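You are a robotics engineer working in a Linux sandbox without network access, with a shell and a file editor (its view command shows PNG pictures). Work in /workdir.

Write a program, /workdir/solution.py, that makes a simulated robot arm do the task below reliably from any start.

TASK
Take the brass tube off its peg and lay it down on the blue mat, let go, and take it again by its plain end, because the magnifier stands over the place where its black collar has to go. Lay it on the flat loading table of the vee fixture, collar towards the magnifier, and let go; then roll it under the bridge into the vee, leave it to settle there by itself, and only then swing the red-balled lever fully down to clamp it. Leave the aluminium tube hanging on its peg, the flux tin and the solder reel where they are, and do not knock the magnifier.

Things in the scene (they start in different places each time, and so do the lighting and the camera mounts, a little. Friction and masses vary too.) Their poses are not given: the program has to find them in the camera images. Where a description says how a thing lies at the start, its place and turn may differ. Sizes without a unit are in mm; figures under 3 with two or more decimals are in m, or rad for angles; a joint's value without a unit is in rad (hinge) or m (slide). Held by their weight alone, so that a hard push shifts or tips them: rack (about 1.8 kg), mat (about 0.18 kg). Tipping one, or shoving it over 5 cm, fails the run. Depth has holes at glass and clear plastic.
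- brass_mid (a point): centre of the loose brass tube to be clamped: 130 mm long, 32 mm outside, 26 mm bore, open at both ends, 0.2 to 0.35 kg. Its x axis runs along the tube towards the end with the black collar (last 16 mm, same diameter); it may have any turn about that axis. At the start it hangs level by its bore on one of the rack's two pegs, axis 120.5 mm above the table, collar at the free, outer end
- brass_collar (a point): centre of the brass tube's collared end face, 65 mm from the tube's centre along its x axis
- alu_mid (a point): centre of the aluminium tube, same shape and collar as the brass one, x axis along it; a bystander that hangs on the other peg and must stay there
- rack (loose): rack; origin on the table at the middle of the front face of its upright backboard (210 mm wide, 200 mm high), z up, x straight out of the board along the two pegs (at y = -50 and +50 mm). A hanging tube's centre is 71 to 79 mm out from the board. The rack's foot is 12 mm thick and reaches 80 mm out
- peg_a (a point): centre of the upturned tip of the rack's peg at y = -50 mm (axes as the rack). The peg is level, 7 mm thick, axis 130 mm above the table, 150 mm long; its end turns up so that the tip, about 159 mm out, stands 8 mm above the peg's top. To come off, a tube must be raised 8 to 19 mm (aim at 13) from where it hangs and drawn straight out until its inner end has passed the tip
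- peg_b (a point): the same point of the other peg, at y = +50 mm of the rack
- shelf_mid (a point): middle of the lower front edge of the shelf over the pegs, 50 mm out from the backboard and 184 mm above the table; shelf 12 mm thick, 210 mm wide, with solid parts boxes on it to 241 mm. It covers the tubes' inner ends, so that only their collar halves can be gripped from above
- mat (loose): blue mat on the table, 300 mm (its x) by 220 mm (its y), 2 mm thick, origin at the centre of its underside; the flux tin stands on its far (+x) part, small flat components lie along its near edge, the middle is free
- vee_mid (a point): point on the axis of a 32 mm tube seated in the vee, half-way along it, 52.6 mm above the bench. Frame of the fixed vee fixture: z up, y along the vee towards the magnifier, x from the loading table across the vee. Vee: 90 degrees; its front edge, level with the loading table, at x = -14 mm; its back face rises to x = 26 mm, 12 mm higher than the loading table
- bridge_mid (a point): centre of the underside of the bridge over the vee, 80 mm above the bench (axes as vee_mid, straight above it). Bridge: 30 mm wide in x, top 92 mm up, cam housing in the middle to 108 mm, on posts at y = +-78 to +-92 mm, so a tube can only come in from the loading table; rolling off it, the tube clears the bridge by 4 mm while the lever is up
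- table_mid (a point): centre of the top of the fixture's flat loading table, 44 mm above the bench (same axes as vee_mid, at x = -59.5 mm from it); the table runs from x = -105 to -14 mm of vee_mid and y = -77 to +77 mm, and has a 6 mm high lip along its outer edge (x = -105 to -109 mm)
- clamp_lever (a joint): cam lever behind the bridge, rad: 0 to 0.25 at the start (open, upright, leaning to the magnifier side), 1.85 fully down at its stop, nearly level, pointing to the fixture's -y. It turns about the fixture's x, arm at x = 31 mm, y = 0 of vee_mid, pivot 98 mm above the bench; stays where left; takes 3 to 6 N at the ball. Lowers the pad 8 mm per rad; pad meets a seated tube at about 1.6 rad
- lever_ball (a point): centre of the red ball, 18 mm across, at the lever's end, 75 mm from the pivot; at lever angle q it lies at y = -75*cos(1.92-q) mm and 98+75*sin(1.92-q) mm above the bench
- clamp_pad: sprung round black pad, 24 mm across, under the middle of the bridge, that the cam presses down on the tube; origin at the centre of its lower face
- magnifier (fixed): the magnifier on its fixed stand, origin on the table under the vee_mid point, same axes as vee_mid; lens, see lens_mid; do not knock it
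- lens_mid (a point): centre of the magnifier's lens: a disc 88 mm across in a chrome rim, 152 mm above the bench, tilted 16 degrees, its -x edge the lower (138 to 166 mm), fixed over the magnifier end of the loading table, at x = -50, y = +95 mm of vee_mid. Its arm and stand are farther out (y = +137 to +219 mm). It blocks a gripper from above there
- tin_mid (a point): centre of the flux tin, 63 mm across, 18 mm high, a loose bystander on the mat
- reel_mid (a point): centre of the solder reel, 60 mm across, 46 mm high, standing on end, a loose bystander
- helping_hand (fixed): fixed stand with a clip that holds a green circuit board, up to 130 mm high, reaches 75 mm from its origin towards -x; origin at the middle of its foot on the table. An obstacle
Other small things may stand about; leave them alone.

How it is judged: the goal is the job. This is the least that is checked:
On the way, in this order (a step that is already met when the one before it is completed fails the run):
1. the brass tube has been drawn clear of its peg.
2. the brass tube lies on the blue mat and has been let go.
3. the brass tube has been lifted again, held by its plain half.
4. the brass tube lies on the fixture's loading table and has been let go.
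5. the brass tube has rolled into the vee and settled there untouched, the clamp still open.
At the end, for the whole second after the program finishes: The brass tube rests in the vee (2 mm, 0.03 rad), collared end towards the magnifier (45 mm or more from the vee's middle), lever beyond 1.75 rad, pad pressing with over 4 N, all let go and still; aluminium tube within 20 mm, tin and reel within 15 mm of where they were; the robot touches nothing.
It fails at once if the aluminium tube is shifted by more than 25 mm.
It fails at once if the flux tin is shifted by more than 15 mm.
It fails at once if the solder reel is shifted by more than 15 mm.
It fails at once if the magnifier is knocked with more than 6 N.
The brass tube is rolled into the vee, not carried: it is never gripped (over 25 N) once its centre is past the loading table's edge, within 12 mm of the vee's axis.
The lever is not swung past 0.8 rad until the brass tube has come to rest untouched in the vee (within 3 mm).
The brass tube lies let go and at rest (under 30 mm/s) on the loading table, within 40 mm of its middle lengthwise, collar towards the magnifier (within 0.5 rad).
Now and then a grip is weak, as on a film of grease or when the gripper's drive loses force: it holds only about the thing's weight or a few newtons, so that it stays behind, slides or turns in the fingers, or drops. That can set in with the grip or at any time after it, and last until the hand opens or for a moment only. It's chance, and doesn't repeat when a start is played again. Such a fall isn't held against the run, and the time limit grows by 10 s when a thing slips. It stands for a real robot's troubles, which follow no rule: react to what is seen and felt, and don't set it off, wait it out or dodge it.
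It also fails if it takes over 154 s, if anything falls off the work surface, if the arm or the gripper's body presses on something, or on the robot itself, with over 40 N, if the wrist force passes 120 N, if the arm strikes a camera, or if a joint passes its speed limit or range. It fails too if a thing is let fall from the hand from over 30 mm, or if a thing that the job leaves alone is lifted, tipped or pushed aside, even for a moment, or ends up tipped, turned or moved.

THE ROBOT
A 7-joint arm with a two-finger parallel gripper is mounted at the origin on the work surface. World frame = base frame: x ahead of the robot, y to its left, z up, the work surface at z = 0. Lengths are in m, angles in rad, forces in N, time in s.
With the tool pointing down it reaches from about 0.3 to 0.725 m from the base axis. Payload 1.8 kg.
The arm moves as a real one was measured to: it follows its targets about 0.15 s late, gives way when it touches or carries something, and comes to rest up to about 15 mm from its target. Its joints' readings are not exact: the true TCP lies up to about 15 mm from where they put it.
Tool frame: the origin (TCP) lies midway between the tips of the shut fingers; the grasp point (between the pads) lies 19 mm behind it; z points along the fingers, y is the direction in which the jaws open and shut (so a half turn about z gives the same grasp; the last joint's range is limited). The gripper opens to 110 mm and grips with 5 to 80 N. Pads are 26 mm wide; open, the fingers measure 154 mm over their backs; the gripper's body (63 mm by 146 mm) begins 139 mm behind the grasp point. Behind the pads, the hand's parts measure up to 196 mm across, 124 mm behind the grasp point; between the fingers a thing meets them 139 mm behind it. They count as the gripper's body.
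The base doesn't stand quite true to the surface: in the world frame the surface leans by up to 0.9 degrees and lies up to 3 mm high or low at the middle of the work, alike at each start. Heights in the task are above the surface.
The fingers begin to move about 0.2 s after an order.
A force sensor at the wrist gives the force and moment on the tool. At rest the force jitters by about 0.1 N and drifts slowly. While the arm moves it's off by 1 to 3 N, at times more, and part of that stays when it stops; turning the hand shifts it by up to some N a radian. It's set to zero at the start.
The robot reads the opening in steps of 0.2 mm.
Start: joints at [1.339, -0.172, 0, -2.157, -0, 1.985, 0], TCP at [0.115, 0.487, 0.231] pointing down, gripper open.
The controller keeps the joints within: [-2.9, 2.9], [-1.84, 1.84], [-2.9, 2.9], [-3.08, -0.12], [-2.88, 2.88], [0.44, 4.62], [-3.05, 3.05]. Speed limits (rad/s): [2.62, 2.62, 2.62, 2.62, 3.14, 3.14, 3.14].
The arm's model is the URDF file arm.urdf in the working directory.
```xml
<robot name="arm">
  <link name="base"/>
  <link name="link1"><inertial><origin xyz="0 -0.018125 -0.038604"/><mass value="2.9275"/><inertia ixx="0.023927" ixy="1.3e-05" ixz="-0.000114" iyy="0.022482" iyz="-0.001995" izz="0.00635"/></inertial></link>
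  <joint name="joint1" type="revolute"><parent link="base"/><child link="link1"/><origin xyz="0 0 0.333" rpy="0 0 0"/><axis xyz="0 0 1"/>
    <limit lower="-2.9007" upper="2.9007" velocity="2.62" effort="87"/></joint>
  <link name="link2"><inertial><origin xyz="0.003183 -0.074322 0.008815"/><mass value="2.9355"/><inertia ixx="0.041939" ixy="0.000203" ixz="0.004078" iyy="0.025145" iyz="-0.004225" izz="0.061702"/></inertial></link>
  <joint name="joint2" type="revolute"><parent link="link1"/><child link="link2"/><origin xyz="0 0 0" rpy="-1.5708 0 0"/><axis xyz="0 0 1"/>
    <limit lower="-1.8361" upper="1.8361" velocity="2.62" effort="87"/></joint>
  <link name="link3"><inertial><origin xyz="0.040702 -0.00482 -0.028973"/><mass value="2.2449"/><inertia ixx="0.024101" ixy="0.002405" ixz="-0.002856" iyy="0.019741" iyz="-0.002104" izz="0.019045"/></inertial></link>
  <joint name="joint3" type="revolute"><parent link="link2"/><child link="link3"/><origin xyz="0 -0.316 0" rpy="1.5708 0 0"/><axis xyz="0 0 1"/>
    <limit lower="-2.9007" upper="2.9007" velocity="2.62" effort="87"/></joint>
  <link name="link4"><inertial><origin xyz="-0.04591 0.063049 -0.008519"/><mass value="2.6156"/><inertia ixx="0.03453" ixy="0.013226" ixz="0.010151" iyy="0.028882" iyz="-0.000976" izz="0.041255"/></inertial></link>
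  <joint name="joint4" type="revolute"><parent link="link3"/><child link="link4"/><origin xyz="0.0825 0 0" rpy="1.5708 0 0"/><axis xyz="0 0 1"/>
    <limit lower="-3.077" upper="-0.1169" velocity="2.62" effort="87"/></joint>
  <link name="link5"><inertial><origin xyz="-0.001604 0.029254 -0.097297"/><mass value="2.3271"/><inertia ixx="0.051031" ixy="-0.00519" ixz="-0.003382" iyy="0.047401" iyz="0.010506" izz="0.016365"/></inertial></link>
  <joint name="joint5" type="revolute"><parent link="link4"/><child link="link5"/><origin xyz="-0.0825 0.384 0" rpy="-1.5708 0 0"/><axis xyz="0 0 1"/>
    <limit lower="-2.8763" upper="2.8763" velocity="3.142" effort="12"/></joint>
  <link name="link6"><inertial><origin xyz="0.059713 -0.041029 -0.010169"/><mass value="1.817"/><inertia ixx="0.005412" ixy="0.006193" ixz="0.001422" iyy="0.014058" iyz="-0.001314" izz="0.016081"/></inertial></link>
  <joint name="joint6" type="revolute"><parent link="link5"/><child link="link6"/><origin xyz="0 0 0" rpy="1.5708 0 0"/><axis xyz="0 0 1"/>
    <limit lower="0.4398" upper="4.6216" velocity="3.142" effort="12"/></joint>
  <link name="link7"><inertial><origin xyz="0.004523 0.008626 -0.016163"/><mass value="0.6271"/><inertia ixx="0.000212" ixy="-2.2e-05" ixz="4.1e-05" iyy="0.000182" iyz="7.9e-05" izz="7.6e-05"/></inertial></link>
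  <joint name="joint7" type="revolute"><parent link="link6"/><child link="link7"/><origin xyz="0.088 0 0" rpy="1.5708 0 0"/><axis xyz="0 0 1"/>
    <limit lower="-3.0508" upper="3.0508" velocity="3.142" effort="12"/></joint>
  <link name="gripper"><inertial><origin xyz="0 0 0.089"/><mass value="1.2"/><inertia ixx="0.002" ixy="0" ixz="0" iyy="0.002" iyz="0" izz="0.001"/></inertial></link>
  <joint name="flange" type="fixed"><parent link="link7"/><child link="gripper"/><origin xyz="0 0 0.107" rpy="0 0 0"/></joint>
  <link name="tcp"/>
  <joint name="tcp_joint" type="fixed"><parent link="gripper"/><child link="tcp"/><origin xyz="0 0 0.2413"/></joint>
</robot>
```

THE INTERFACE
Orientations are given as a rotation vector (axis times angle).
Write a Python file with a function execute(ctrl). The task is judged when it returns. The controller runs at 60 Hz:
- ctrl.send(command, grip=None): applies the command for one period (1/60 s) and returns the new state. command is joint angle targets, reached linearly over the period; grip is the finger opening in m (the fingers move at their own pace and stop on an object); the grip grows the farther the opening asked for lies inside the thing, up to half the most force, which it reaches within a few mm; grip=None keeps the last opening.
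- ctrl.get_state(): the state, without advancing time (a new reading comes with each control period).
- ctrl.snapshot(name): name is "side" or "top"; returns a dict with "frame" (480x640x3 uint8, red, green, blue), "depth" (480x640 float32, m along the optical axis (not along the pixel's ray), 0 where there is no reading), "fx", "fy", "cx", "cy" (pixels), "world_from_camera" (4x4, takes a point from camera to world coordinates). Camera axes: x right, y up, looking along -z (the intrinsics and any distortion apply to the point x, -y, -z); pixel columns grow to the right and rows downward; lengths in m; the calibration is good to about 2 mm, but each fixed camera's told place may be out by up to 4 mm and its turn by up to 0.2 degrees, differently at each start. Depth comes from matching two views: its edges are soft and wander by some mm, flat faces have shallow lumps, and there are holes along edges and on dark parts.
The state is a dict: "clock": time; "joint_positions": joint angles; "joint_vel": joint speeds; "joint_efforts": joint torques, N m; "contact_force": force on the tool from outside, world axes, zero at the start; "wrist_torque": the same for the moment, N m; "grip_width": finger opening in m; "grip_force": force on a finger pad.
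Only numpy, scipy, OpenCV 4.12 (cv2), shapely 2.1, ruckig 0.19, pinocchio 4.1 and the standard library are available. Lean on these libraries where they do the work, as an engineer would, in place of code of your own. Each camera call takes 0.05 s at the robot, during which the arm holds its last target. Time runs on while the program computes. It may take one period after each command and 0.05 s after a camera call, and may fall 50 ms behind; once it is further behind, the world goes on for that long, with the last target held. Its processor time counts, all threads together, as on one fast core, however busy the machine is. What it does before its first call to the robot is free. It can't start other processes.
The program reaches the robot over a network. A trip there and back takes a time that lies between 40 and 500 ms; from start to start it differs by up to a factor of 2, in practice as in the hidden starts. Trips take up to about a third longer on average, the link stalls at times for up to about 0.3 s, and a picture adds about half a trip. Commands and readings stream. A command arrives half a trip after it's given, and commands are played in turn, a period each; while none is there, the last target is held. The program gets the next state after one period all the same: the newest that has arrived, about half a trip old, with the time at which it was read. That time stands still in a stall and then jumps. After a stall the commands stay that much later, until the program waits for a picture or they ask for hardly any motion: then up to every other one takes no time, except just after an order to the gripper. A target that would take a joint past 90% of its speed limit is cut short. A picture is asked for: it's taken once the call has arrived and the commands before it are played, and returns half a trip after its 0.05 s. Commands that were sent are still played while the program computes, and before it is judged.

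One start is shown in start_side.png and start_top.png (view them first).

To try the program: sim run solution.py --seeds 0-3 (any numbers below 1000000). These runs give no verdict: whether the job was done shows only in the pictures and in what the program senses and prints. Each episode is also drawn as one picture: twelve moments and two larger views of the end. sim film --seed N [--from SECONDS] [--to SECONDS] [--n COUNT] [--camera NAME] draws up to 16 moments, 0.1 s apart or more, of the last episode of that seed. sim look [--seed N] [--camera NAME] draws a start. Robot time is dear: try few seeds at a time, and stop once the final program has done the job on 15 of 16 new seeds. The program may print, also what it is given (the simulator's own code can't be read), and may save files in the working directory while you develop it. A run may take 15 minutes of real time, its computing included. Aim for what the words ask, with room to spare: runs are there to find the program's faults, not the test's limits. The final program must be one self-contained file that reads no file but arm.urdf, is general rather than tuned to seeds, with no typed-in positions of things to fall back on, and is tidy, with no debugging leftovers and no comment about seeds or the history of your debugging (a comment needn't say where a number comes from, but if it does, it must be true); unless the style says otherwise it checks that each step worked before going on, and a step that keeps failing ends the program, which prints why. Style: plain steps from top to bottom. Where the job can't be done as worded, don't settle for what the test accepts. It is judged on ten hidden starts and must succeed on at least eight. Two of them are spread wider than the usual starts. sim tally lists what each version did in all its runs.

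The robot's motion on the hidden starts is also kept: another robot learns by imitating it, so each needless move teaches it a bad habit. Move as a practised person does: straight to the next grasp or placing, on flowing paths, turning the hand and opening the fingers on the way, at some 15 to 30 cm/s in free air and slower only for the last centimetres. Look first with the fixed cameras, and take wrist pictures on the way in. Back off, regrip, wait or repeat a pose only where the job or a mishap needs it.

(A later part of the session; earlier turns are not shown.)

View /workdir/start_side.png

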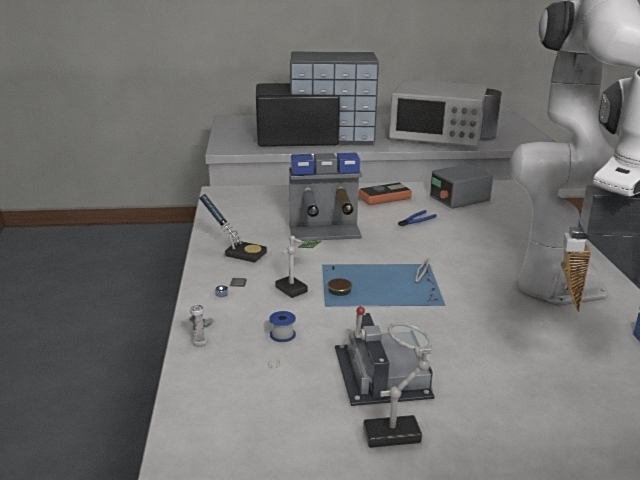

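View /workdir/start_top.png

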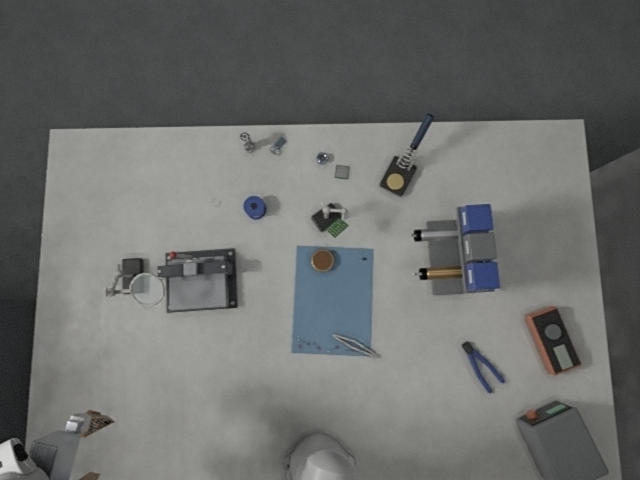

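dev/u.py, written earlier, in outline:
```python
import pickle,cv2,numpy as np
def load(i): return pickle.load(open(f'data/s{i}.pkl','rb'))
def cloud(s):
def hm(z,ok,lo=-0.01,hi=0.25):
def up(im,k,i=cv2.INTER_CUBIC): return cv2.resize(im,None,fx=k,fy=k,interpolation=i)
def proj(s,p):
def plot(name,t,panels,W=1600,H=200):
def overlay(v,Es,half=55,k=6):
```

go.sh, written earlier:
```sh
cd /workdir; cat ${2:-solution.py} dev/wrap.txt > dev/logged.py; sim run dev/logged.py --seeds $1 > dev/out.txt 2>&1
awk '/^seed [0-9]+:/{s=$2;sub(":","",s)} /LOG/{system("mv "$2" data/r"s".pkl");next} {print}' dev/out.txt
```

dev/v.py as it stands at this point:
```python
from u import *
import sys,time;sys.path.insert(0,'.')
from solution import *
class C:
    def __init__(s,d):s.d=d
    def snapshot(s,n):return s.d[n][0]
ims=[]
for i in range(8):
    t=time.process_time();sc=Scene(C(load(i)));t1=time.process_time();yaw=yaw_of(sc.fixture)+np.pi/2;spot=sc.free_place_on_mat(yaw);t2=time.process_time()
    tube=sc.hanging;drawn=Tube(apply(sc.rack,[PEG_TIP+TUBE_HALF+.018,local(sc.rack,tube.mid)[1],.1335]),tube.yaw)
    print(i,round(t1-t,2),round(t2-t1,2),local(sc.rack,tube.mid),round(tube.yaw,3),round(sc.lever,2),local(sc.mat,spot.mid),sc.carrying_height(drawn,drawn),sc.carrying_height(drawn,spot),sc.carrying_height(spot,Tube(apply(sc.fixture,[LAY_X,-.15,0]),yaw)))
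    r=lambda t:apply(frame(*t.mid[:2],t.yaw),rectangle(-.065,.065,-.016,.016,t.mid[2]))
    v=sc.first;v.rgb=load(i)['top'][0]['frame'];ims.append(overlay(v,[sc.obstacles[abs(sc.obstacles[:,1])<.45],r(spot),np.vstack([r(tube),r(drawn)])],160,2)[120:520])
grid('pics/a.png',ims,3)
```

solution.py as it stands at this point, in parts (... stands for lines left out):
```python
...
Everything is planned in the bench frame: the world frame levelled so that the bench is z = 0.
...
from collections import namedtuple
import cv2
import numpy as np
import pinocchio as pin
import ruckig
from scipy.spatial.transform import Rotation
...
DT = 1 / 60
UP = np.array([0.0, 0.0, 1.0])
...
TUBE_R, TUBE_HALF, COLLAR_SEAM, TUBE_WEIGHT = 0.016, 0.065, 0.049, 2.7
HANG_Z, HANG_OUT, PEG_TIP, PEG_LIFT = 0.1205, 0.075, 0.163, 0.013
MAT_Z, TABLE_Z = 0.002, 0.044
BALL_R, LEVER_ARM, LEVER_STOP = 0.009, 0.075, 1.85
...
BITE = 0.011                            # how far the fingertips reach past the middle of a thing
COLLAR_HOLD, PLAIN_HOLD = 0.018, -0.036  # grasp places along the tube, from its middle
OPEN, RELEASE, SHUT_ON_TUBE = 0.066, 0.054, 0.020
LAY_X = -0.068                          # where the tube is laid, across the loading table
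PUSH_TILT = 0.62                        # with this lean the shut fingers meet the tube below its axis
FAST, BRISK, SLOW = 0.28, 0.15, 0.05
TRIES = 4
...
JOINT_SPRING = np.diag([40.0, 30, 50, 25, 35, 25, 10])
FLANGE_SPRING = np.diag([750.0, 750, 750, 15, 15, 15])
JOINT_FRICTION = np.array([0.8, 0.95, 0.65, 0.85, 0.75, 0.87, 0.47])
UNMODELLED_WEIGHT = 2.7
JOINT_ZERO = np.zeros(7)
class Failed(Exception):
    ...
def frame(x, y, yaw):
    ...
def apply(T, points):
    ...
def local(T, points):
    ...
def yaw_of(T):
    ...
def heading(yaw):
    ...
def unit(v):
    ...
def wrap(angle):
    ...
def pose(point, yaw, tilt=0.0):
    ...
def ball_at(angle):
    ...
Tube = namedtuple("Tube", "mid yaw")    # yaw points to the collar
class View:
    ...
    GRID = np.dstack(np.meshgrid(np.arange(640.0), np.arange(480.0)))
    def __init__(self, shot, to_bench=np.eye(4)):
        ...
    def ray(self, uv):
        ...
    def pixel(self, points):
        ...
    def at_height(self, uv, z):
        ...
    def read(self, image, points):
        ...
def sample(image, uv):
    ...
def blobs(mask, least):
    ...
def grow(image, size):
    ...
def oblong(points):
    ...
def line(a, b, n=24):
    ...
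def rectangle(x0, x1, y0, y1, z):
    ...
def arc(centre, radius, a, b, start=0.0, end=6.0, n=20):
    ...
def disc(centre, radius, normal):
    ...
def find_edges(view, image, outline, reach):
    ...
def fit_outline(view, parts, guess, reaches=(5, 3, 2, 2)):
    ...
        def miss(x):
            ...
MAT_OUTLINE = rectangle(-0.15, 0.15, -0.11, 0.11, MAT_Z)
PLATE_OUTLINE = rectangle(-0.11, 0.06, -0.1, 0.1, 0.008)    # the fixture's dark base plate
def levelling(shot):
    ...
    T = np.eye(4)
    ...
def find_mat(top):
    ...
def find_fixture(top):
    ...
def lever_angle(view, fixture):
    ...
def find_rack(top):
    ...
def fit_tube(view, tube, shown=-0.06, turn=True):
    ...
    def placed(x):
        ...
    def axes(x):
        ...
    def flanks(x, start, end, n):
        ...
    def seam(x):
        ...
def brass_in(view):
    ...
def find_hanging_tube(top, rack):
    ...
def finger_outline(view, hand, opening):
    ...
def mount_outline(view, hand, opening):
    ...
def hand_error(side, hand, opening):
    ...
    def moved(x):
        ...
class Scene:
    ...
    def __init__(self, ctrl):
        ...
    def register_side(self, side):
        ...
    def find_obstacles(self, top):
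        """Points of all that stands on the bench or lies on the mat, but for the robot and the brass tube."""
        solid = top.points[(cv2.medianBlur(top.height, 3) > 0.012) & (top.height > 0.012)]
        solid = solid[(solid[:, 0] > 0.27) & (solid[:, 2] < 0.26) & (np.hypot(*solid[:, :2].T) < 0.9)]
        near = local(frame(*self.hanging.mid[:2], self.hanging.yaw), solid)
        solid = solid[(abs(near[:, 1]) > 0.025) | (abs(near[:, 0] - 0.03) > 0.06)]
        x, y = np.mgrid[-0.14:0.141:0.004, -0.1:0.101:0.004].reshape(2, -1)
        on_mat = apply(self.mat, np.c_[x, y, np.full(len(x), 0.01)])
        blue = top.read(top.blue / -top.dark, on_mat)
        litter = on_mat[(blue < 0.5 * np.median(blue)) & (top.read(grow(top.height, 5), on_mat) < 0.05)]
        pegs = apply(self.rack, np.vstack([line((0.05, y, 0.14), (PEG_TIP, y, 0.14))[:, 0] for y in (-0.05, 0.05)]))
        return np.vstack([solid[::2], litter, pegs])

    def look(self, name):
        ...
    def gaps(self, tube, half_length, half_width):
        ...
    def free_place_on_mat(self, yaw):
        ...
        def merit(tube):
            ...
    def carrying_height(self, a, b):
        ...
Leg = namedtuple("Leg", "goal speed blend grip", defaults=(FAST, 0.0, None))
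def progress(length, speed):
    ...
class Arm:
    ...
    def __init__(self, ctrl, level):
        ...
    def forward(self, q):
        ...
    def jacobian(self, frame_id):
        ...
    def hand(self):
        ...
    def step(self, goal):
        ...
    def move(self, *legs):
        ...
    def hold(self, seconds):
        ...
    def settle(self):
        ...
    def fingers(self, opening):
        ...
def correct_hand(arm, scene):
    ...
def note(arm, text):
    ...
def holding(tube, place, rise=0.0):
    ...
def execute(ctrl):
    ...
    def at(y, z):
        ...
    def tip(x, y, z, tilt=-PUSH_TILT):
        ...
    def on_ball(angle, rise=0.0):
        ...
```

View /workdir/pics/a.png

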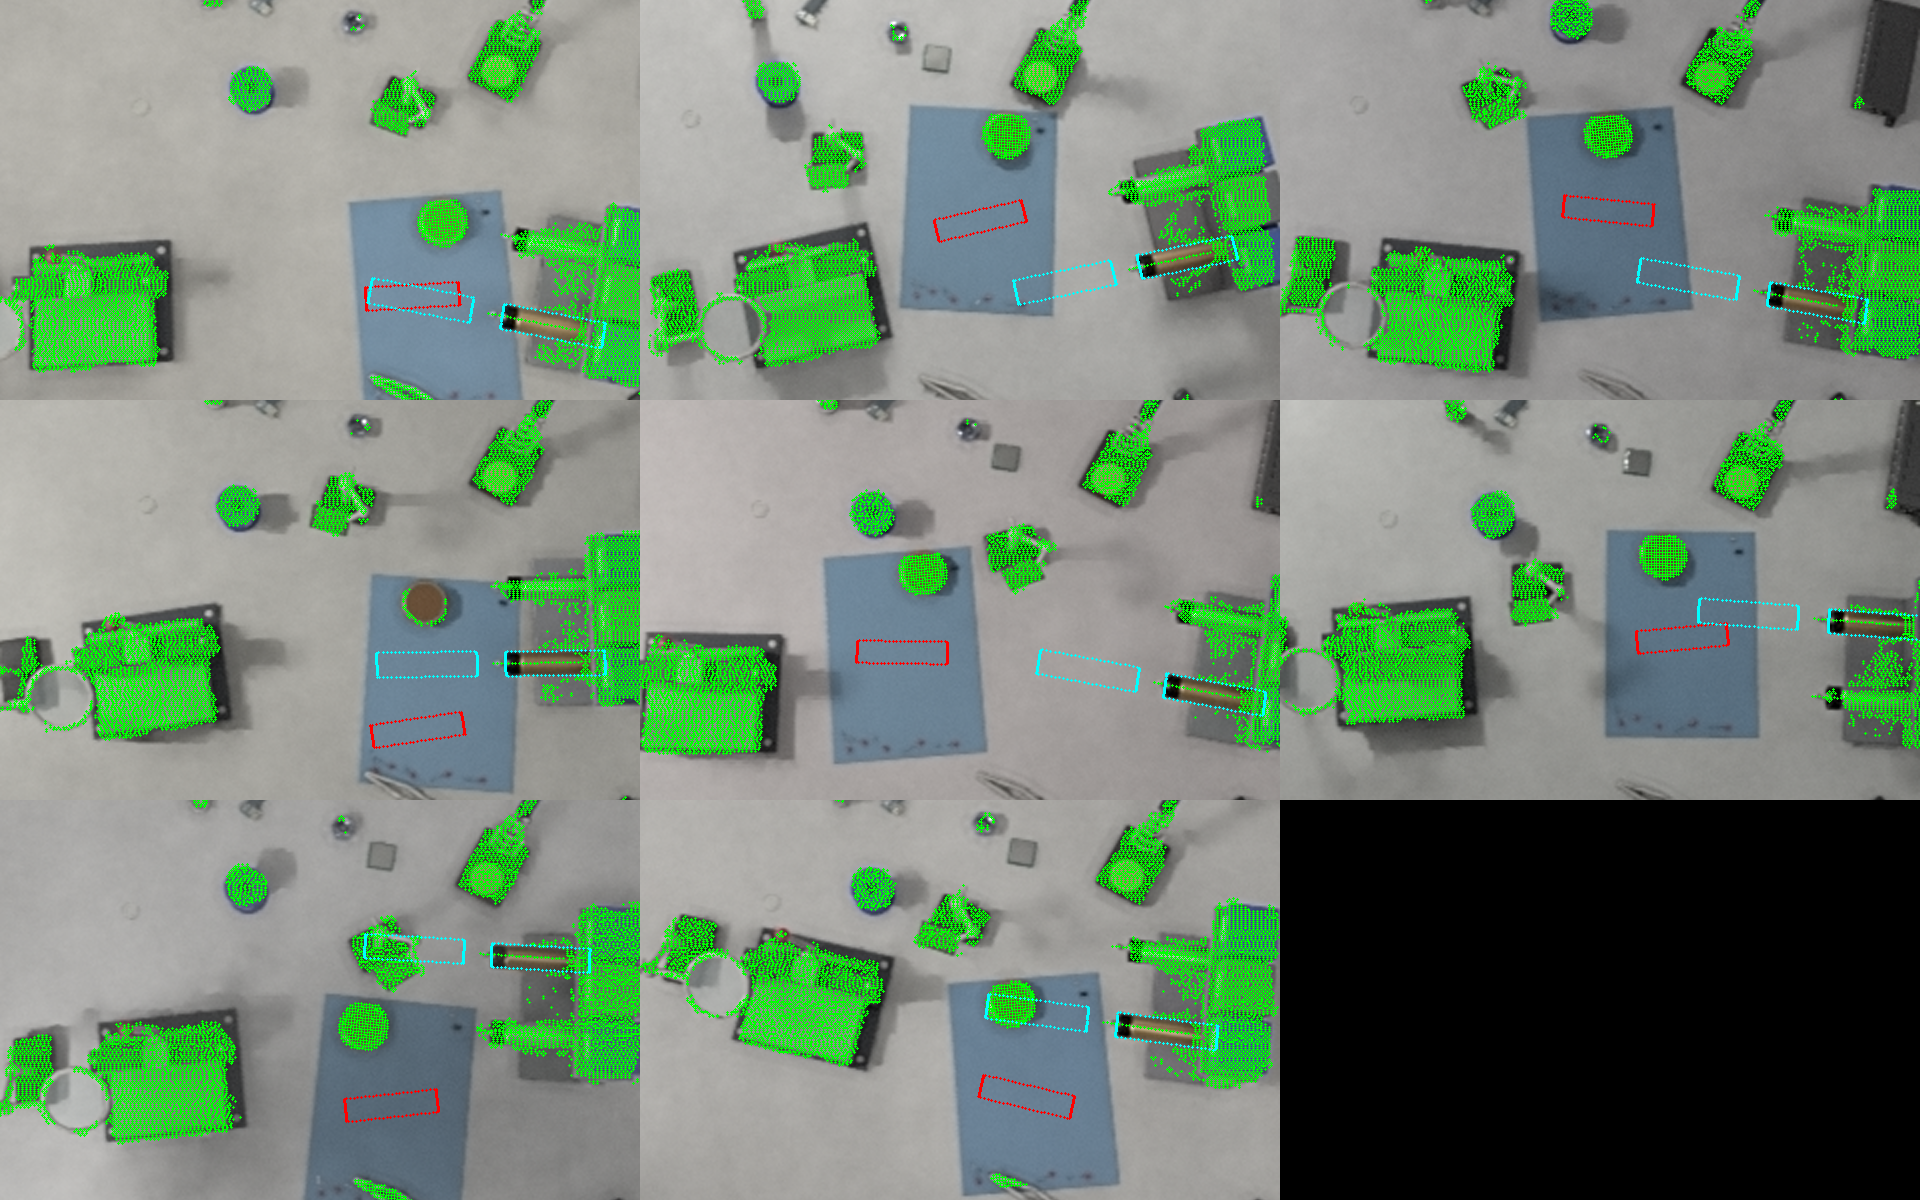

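```bash
cd /workdir; sed -i 's|top.blue / -top.dark, on_mat|top.blue / (0.1 - top.dark), on_mat|' solution.py; cat > dev/v.py <<'E'
from u import *
import sys,time;sys.path.insert(0,'.')
from solution import *
class C:
    def __init__(s,d):s.d=d
    def snapshot(s,n):return s.d[n][0]
d=load(6);sc=Scene(C(d));T=frame(*sc.hanging.mid[:2],sc.hanging.yaw)
for n in('top','side'):
    v=sc.look(n);L=local(T,v.points.reshape(-1,3))+[.077,0,0];L=L[(L[:,0]>.18)&(L[:,0]<.36)&(abs(L[:,1])<.08)&(L[:,2]>.05)]
    print(n);
    for y in np.arange(-.07,.07,.01):
        print('%4d'%round(y*1e3),' '.join('%3d'%(1e3*L[(abs(L[:,0]-x)<.005)&(abs(L[:,1]-y)<.005),2].max(initial=0)) for x in np.arange(.2,.36,.01)))
a=up(d['top'][0]['frame'][170:290,300:480,::-1],5);b=up(d['side'][0]['frame'][180:300,230:410,::-1],5)
d=load(0);c=up(d['top'][0]['frame'][150:270,260:440,::-1],5);e=up(d['side'][0]['frame'][180:300,200:380,::-1],5)
grid('pics/a.png',[a,b,c,e],2)
E
python dev/v.py
```

View /workdir/pics/a.png

```bash
cd /workdir; sh dev/go.sh 0
```

```text
top
 -70   0   0   0   0   0   0   0   0   0   0   0   0   0   0   0   0
 -60   0   0   0   0   0   0   0   0   0   0   0   0   0   0   0   0
 -50   0   0   0   0   0   0   0   0  59   0   0   0   0   0   0   0
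 -40   0   0   0   0   0   0   0  71  73   0  88   0   0   0   0   0
 -30   0   0   0   0   0   0   0  74 109 124 110   0   0   0   0   0
 -20   0   0   0   0 123 119  54   0 123 125 114   0   0   0   0   0
 -10   0   0   0   0 120 127  59   0   0   0   0   0   0   0   0   0
   0   0   0   0   0  86 105 104  74   0   0   0   0   0   0   0   0
  10   0   0   0  55  88 108 114 113  81  53   0   0   0   0   0   0
  20   0   0   0  81 115 115 119 119 118  89  52   0   0   0   0   0
  30   0   0   0   0 110 120 121 123 123 121   0   0   0   0   0   0
  40   0   0   0   0   0   0 120 126 127 126   0   0   0   0   0   0
  50   0   0   0   0   0   0   0 123 122   0   0   0   0   0   0   0
  60   0   0   0   0   0   0   0   0   0   0   0   0   0   0   0   0
  70   0   0   0   0   0   0   0   0   0   0   0   0   0   0   0   0
side
 -70   0   0   0   0   0   0   0   0   0   0   0   0   0   0   0   0
 -60   0   0   0   0   0   0   0   0   0   0   0   0   0   0   0   0
 -50   0   0   0   0   0   0   0   0   0   0   0   0   0   0   0   0
 -40  67   0  72  81   0   0   0   0   0   0   0   0   0   0   0   0
 -30  59   0  76  87  86  92  97  99 104   0   0   0   0   0   0   0
 -20  79  80   0  93  94 100 104 107 110 111 114   0   0   0   0   0
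 -10 105 105 112  90  86  96   0   0   0   0   0   0   0   0   0   0
   0   0   0   0   0   0   0   0   0   0   0   0   0   0   0   0   0
  10   0   0   0   0   0   0   0   0   0   0   0   0   0   0   0   0
  20   0  92  98 100 103 106   0   0   0   0   0   0   0   0   0   0
  30  93   0  99 108 108 112 116   0   0   0   0   0   0   0   0   0
  40   0   0   0 108 110 111 117   0   0   0   0   0   0   0   0   0
  50   0   0 102 105   0   0   0   0   0   0   0   0   0   0   0   0
  60   0   0   0   0   0   0   0   0   0   0   0   0   0   0   0   0
  70   0   0   0   0   0   0   0   0   0   0   0   0   0   0   0   0
```

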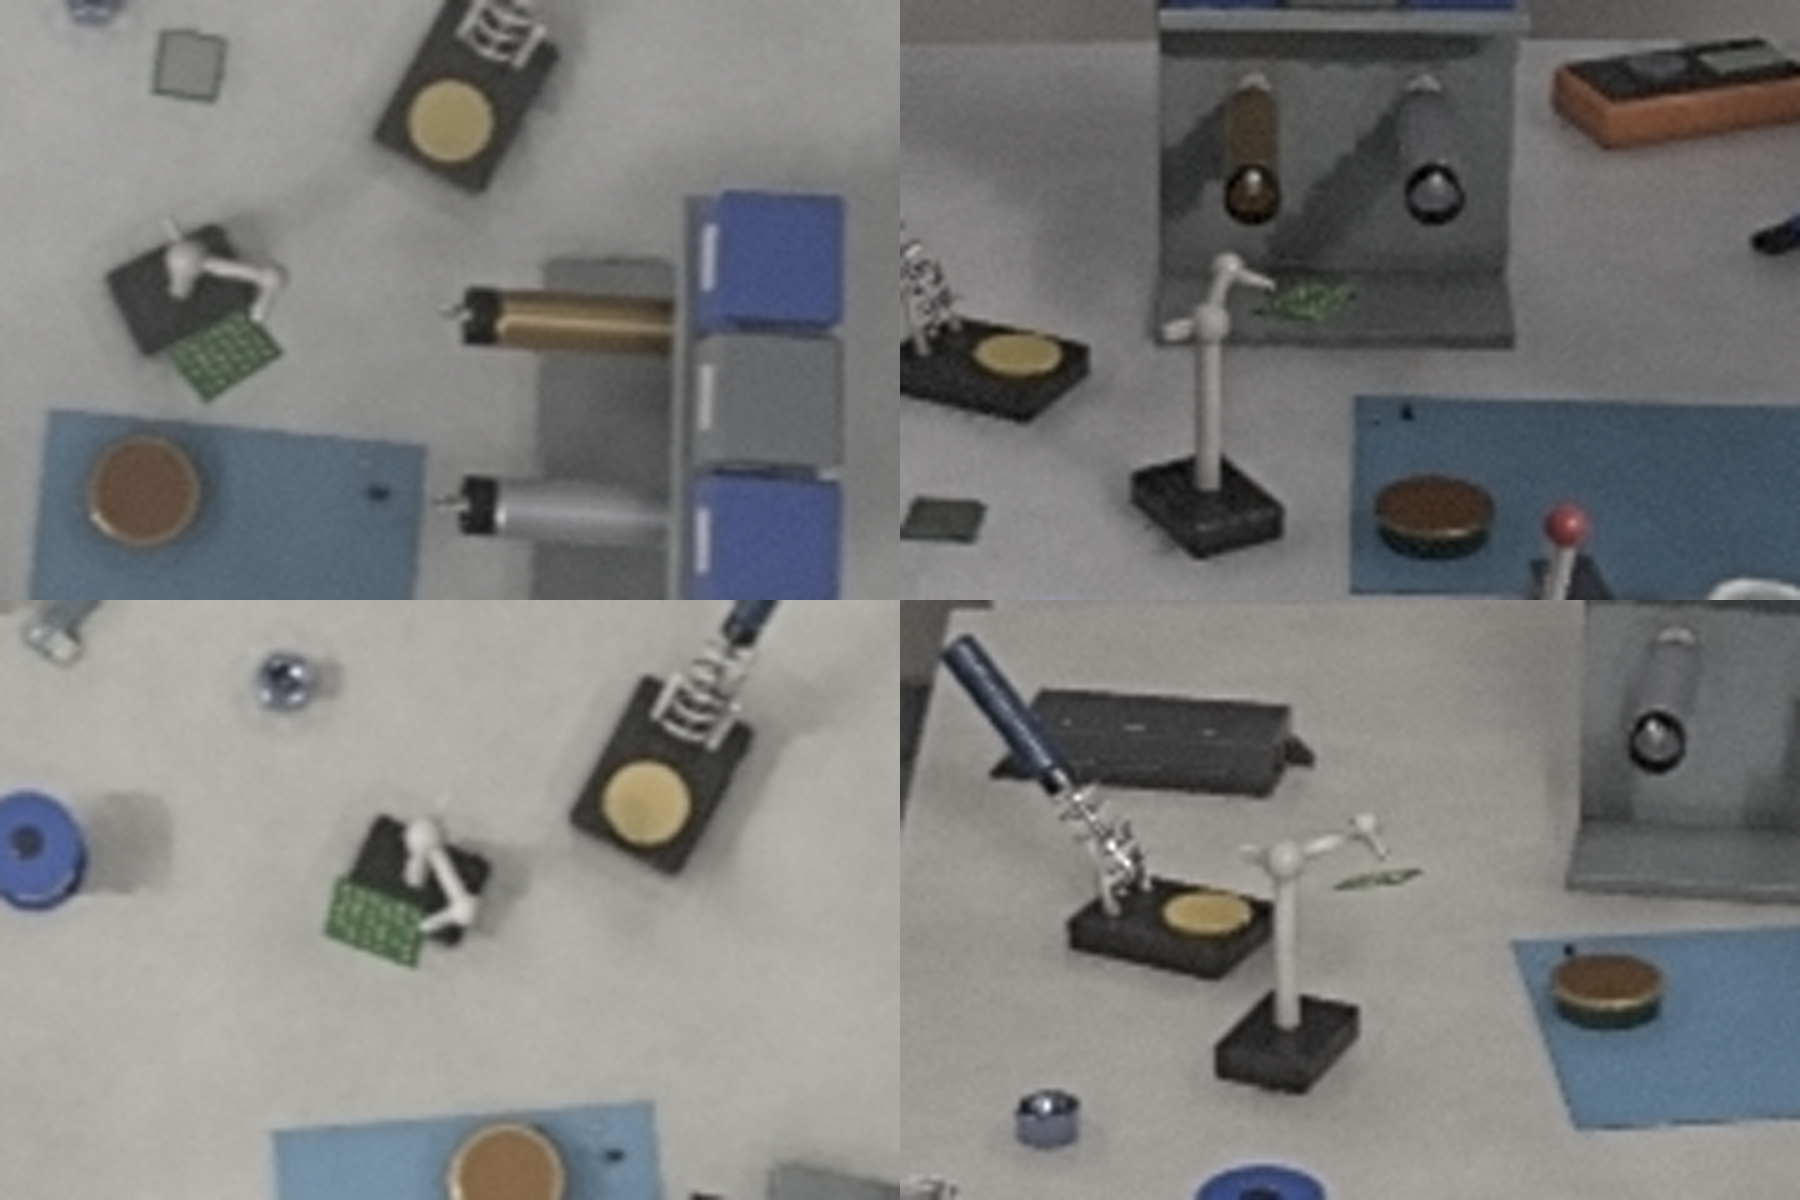

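```text
seed 0: ran (39.71 s, 0.28 s of it while the program computed)
  peaks (forces smoothed over 0.04 s; joint_speed as a share of its limit): {'wrist_N': 11.84, 'joint_speed': 0.69}
  printed:
    tube Tube(mid=array([ 0.40382589, -0.26975632,  0.1205    ]), yaw=np.float64(1.3761589192734487)) fixture [0.46006288 0.33756558] 1.6218836426703331 0.1776623278993998
    hand [ 1.5 -0.3 -3.5] 0.89 track [-1.3 -2.  -2.8]
    7.5 gripped track [-0.6 -1.3 -3.5] F [ 0.2  0.1 -1.7] M [-0.051 -0.096  0.009] w 0.0291 40.0
    spot [0.01  0.03  0.018] 0.041
    11.5 on mat track [-0.8 -0.1 -0.4] F [-3.1  0.2  9.6] M [-0.137  1.054 -0.018] w 0.0291 40.0
    12.4 open track [-0.5 -0.2 -0.5] F [-0.4  0.2  0.1] M [-0.06  -0.004  0.006] w 0.0658 0.0
    hand [-4.4 -0.2  2.2] 0.73 track [-0.9 -2.8 -1.1]
    15.1 regripped track [-0.7 -2.8 -1. ] F [-0.7  0.  -0.1] M [-0.106  0.091  0.011] w 0.0291 40.0
    carry 0.10333736051610595
    hand [0.5 0.  4.1] 0.63 track [-0.3  3.7 -2. ]
    19.1 over table track [-0.3  3.7 -2. ] F [-0.2 -0.2 -3.2] M [-0.154 -0.062 -0.001] w 0.0291 40.0
    21.1 on table track [0.8 1.3 8.5] F [-1.7 -0.9  5.8] M [-0.331  0.542  0.038] w 0.0291 40.0
    22.0 open track [-0.8  0.6 -1.5] F [-2.6 -1.   6.3] M [-0.408  0.643 -0.019] w 0.0539 3.6
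    hand [5.5 0.3 2.5] 0.59 track [-0.1  2.9 -1.9]
    laid [-67.2  -5.9  60. ] 0.014 0.76
    32.1 ball track [ 4.6  0.6 -1.9] F [ 0.4 -1.2  1.1] M [-0.626 -0.244  0.015] w 0.0127 40.0
    34.5 lever track [5.2 3.2 1.5] F [-0.8 -0.8 18.2] M [-0.414  0.429  0.015] w 0.0127 40.8
    lever 1.783854676702781
seed 0 drawn, picture: /workdir/pics/film_13_0.png
1 run
```

View /workdir/pics/film_13_0.png

```bash
cd /workdir; cat > dev/pl.py <<'E'
from u import *
import sys
log,shots=pickle.load(open(f'data/r{sys.argv[1]}.pkl','rb'))
t=np.array([l[2]['clock'] for l in log]);ref=np.array([l[4][:3] for l in log]);p=np.array([l[5] for l in log]);n=np.arange(len(t))
e=[];eq=[]
for i in n:
    R=ref[max(0,i-50):max(1,i-12)];d=p[i]-R;k=np.linalg.norm(d,axis=1).argmin();e.append(d[k]);eq.append(log[i][2]['joint_positions']-log[max(0,i-50)+k][3])
m=(t>=float(sys.argv[2]))&(t<=float(sys.argv[3])) if len(sys.argv)>2 else t>0
g=lambda k:np.array([l[2][k] for l in log])[m]
plot('pics/a.png',t[m],[('xyz',p[m]-p[m].mean(0)),('z',p[m,2]),('cross-track mm',np.clip(np.array(e)*1e3,-10,10)[m]),('eq',np.clip(eq,-.03,.03)[m]),('F',g('contact_force')),('M',g('wrist_torque')),('w,gf',np.c_[g('grip_width')*1e3,g('grip_force')]),('vel',g('joint_vel'))],1900,190)
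ims=[]
for nm,s,st,k,off in shots[2:]:
    c=proj(s,log[k-1][4][:3]+[0,0,.04]).astype(int);fr=cv2.copyMakeBorder(s['frame'],100,100,100,100,0);im=up(fr[c[1]+35:c[1]+165,c[0]+35:c[0]+165,::-1],3.6).copy();cv2.putText(im,'%s %.1f'%(nm,st['clock']),(5,20),0,.6,(0,255,255),2);ims.append(im)
if ims:grid('pics/b.png',ims,4)
E
python dev/pl.py 0
```

View /workdir/pics/a.png

View /workdir/pics/b.png

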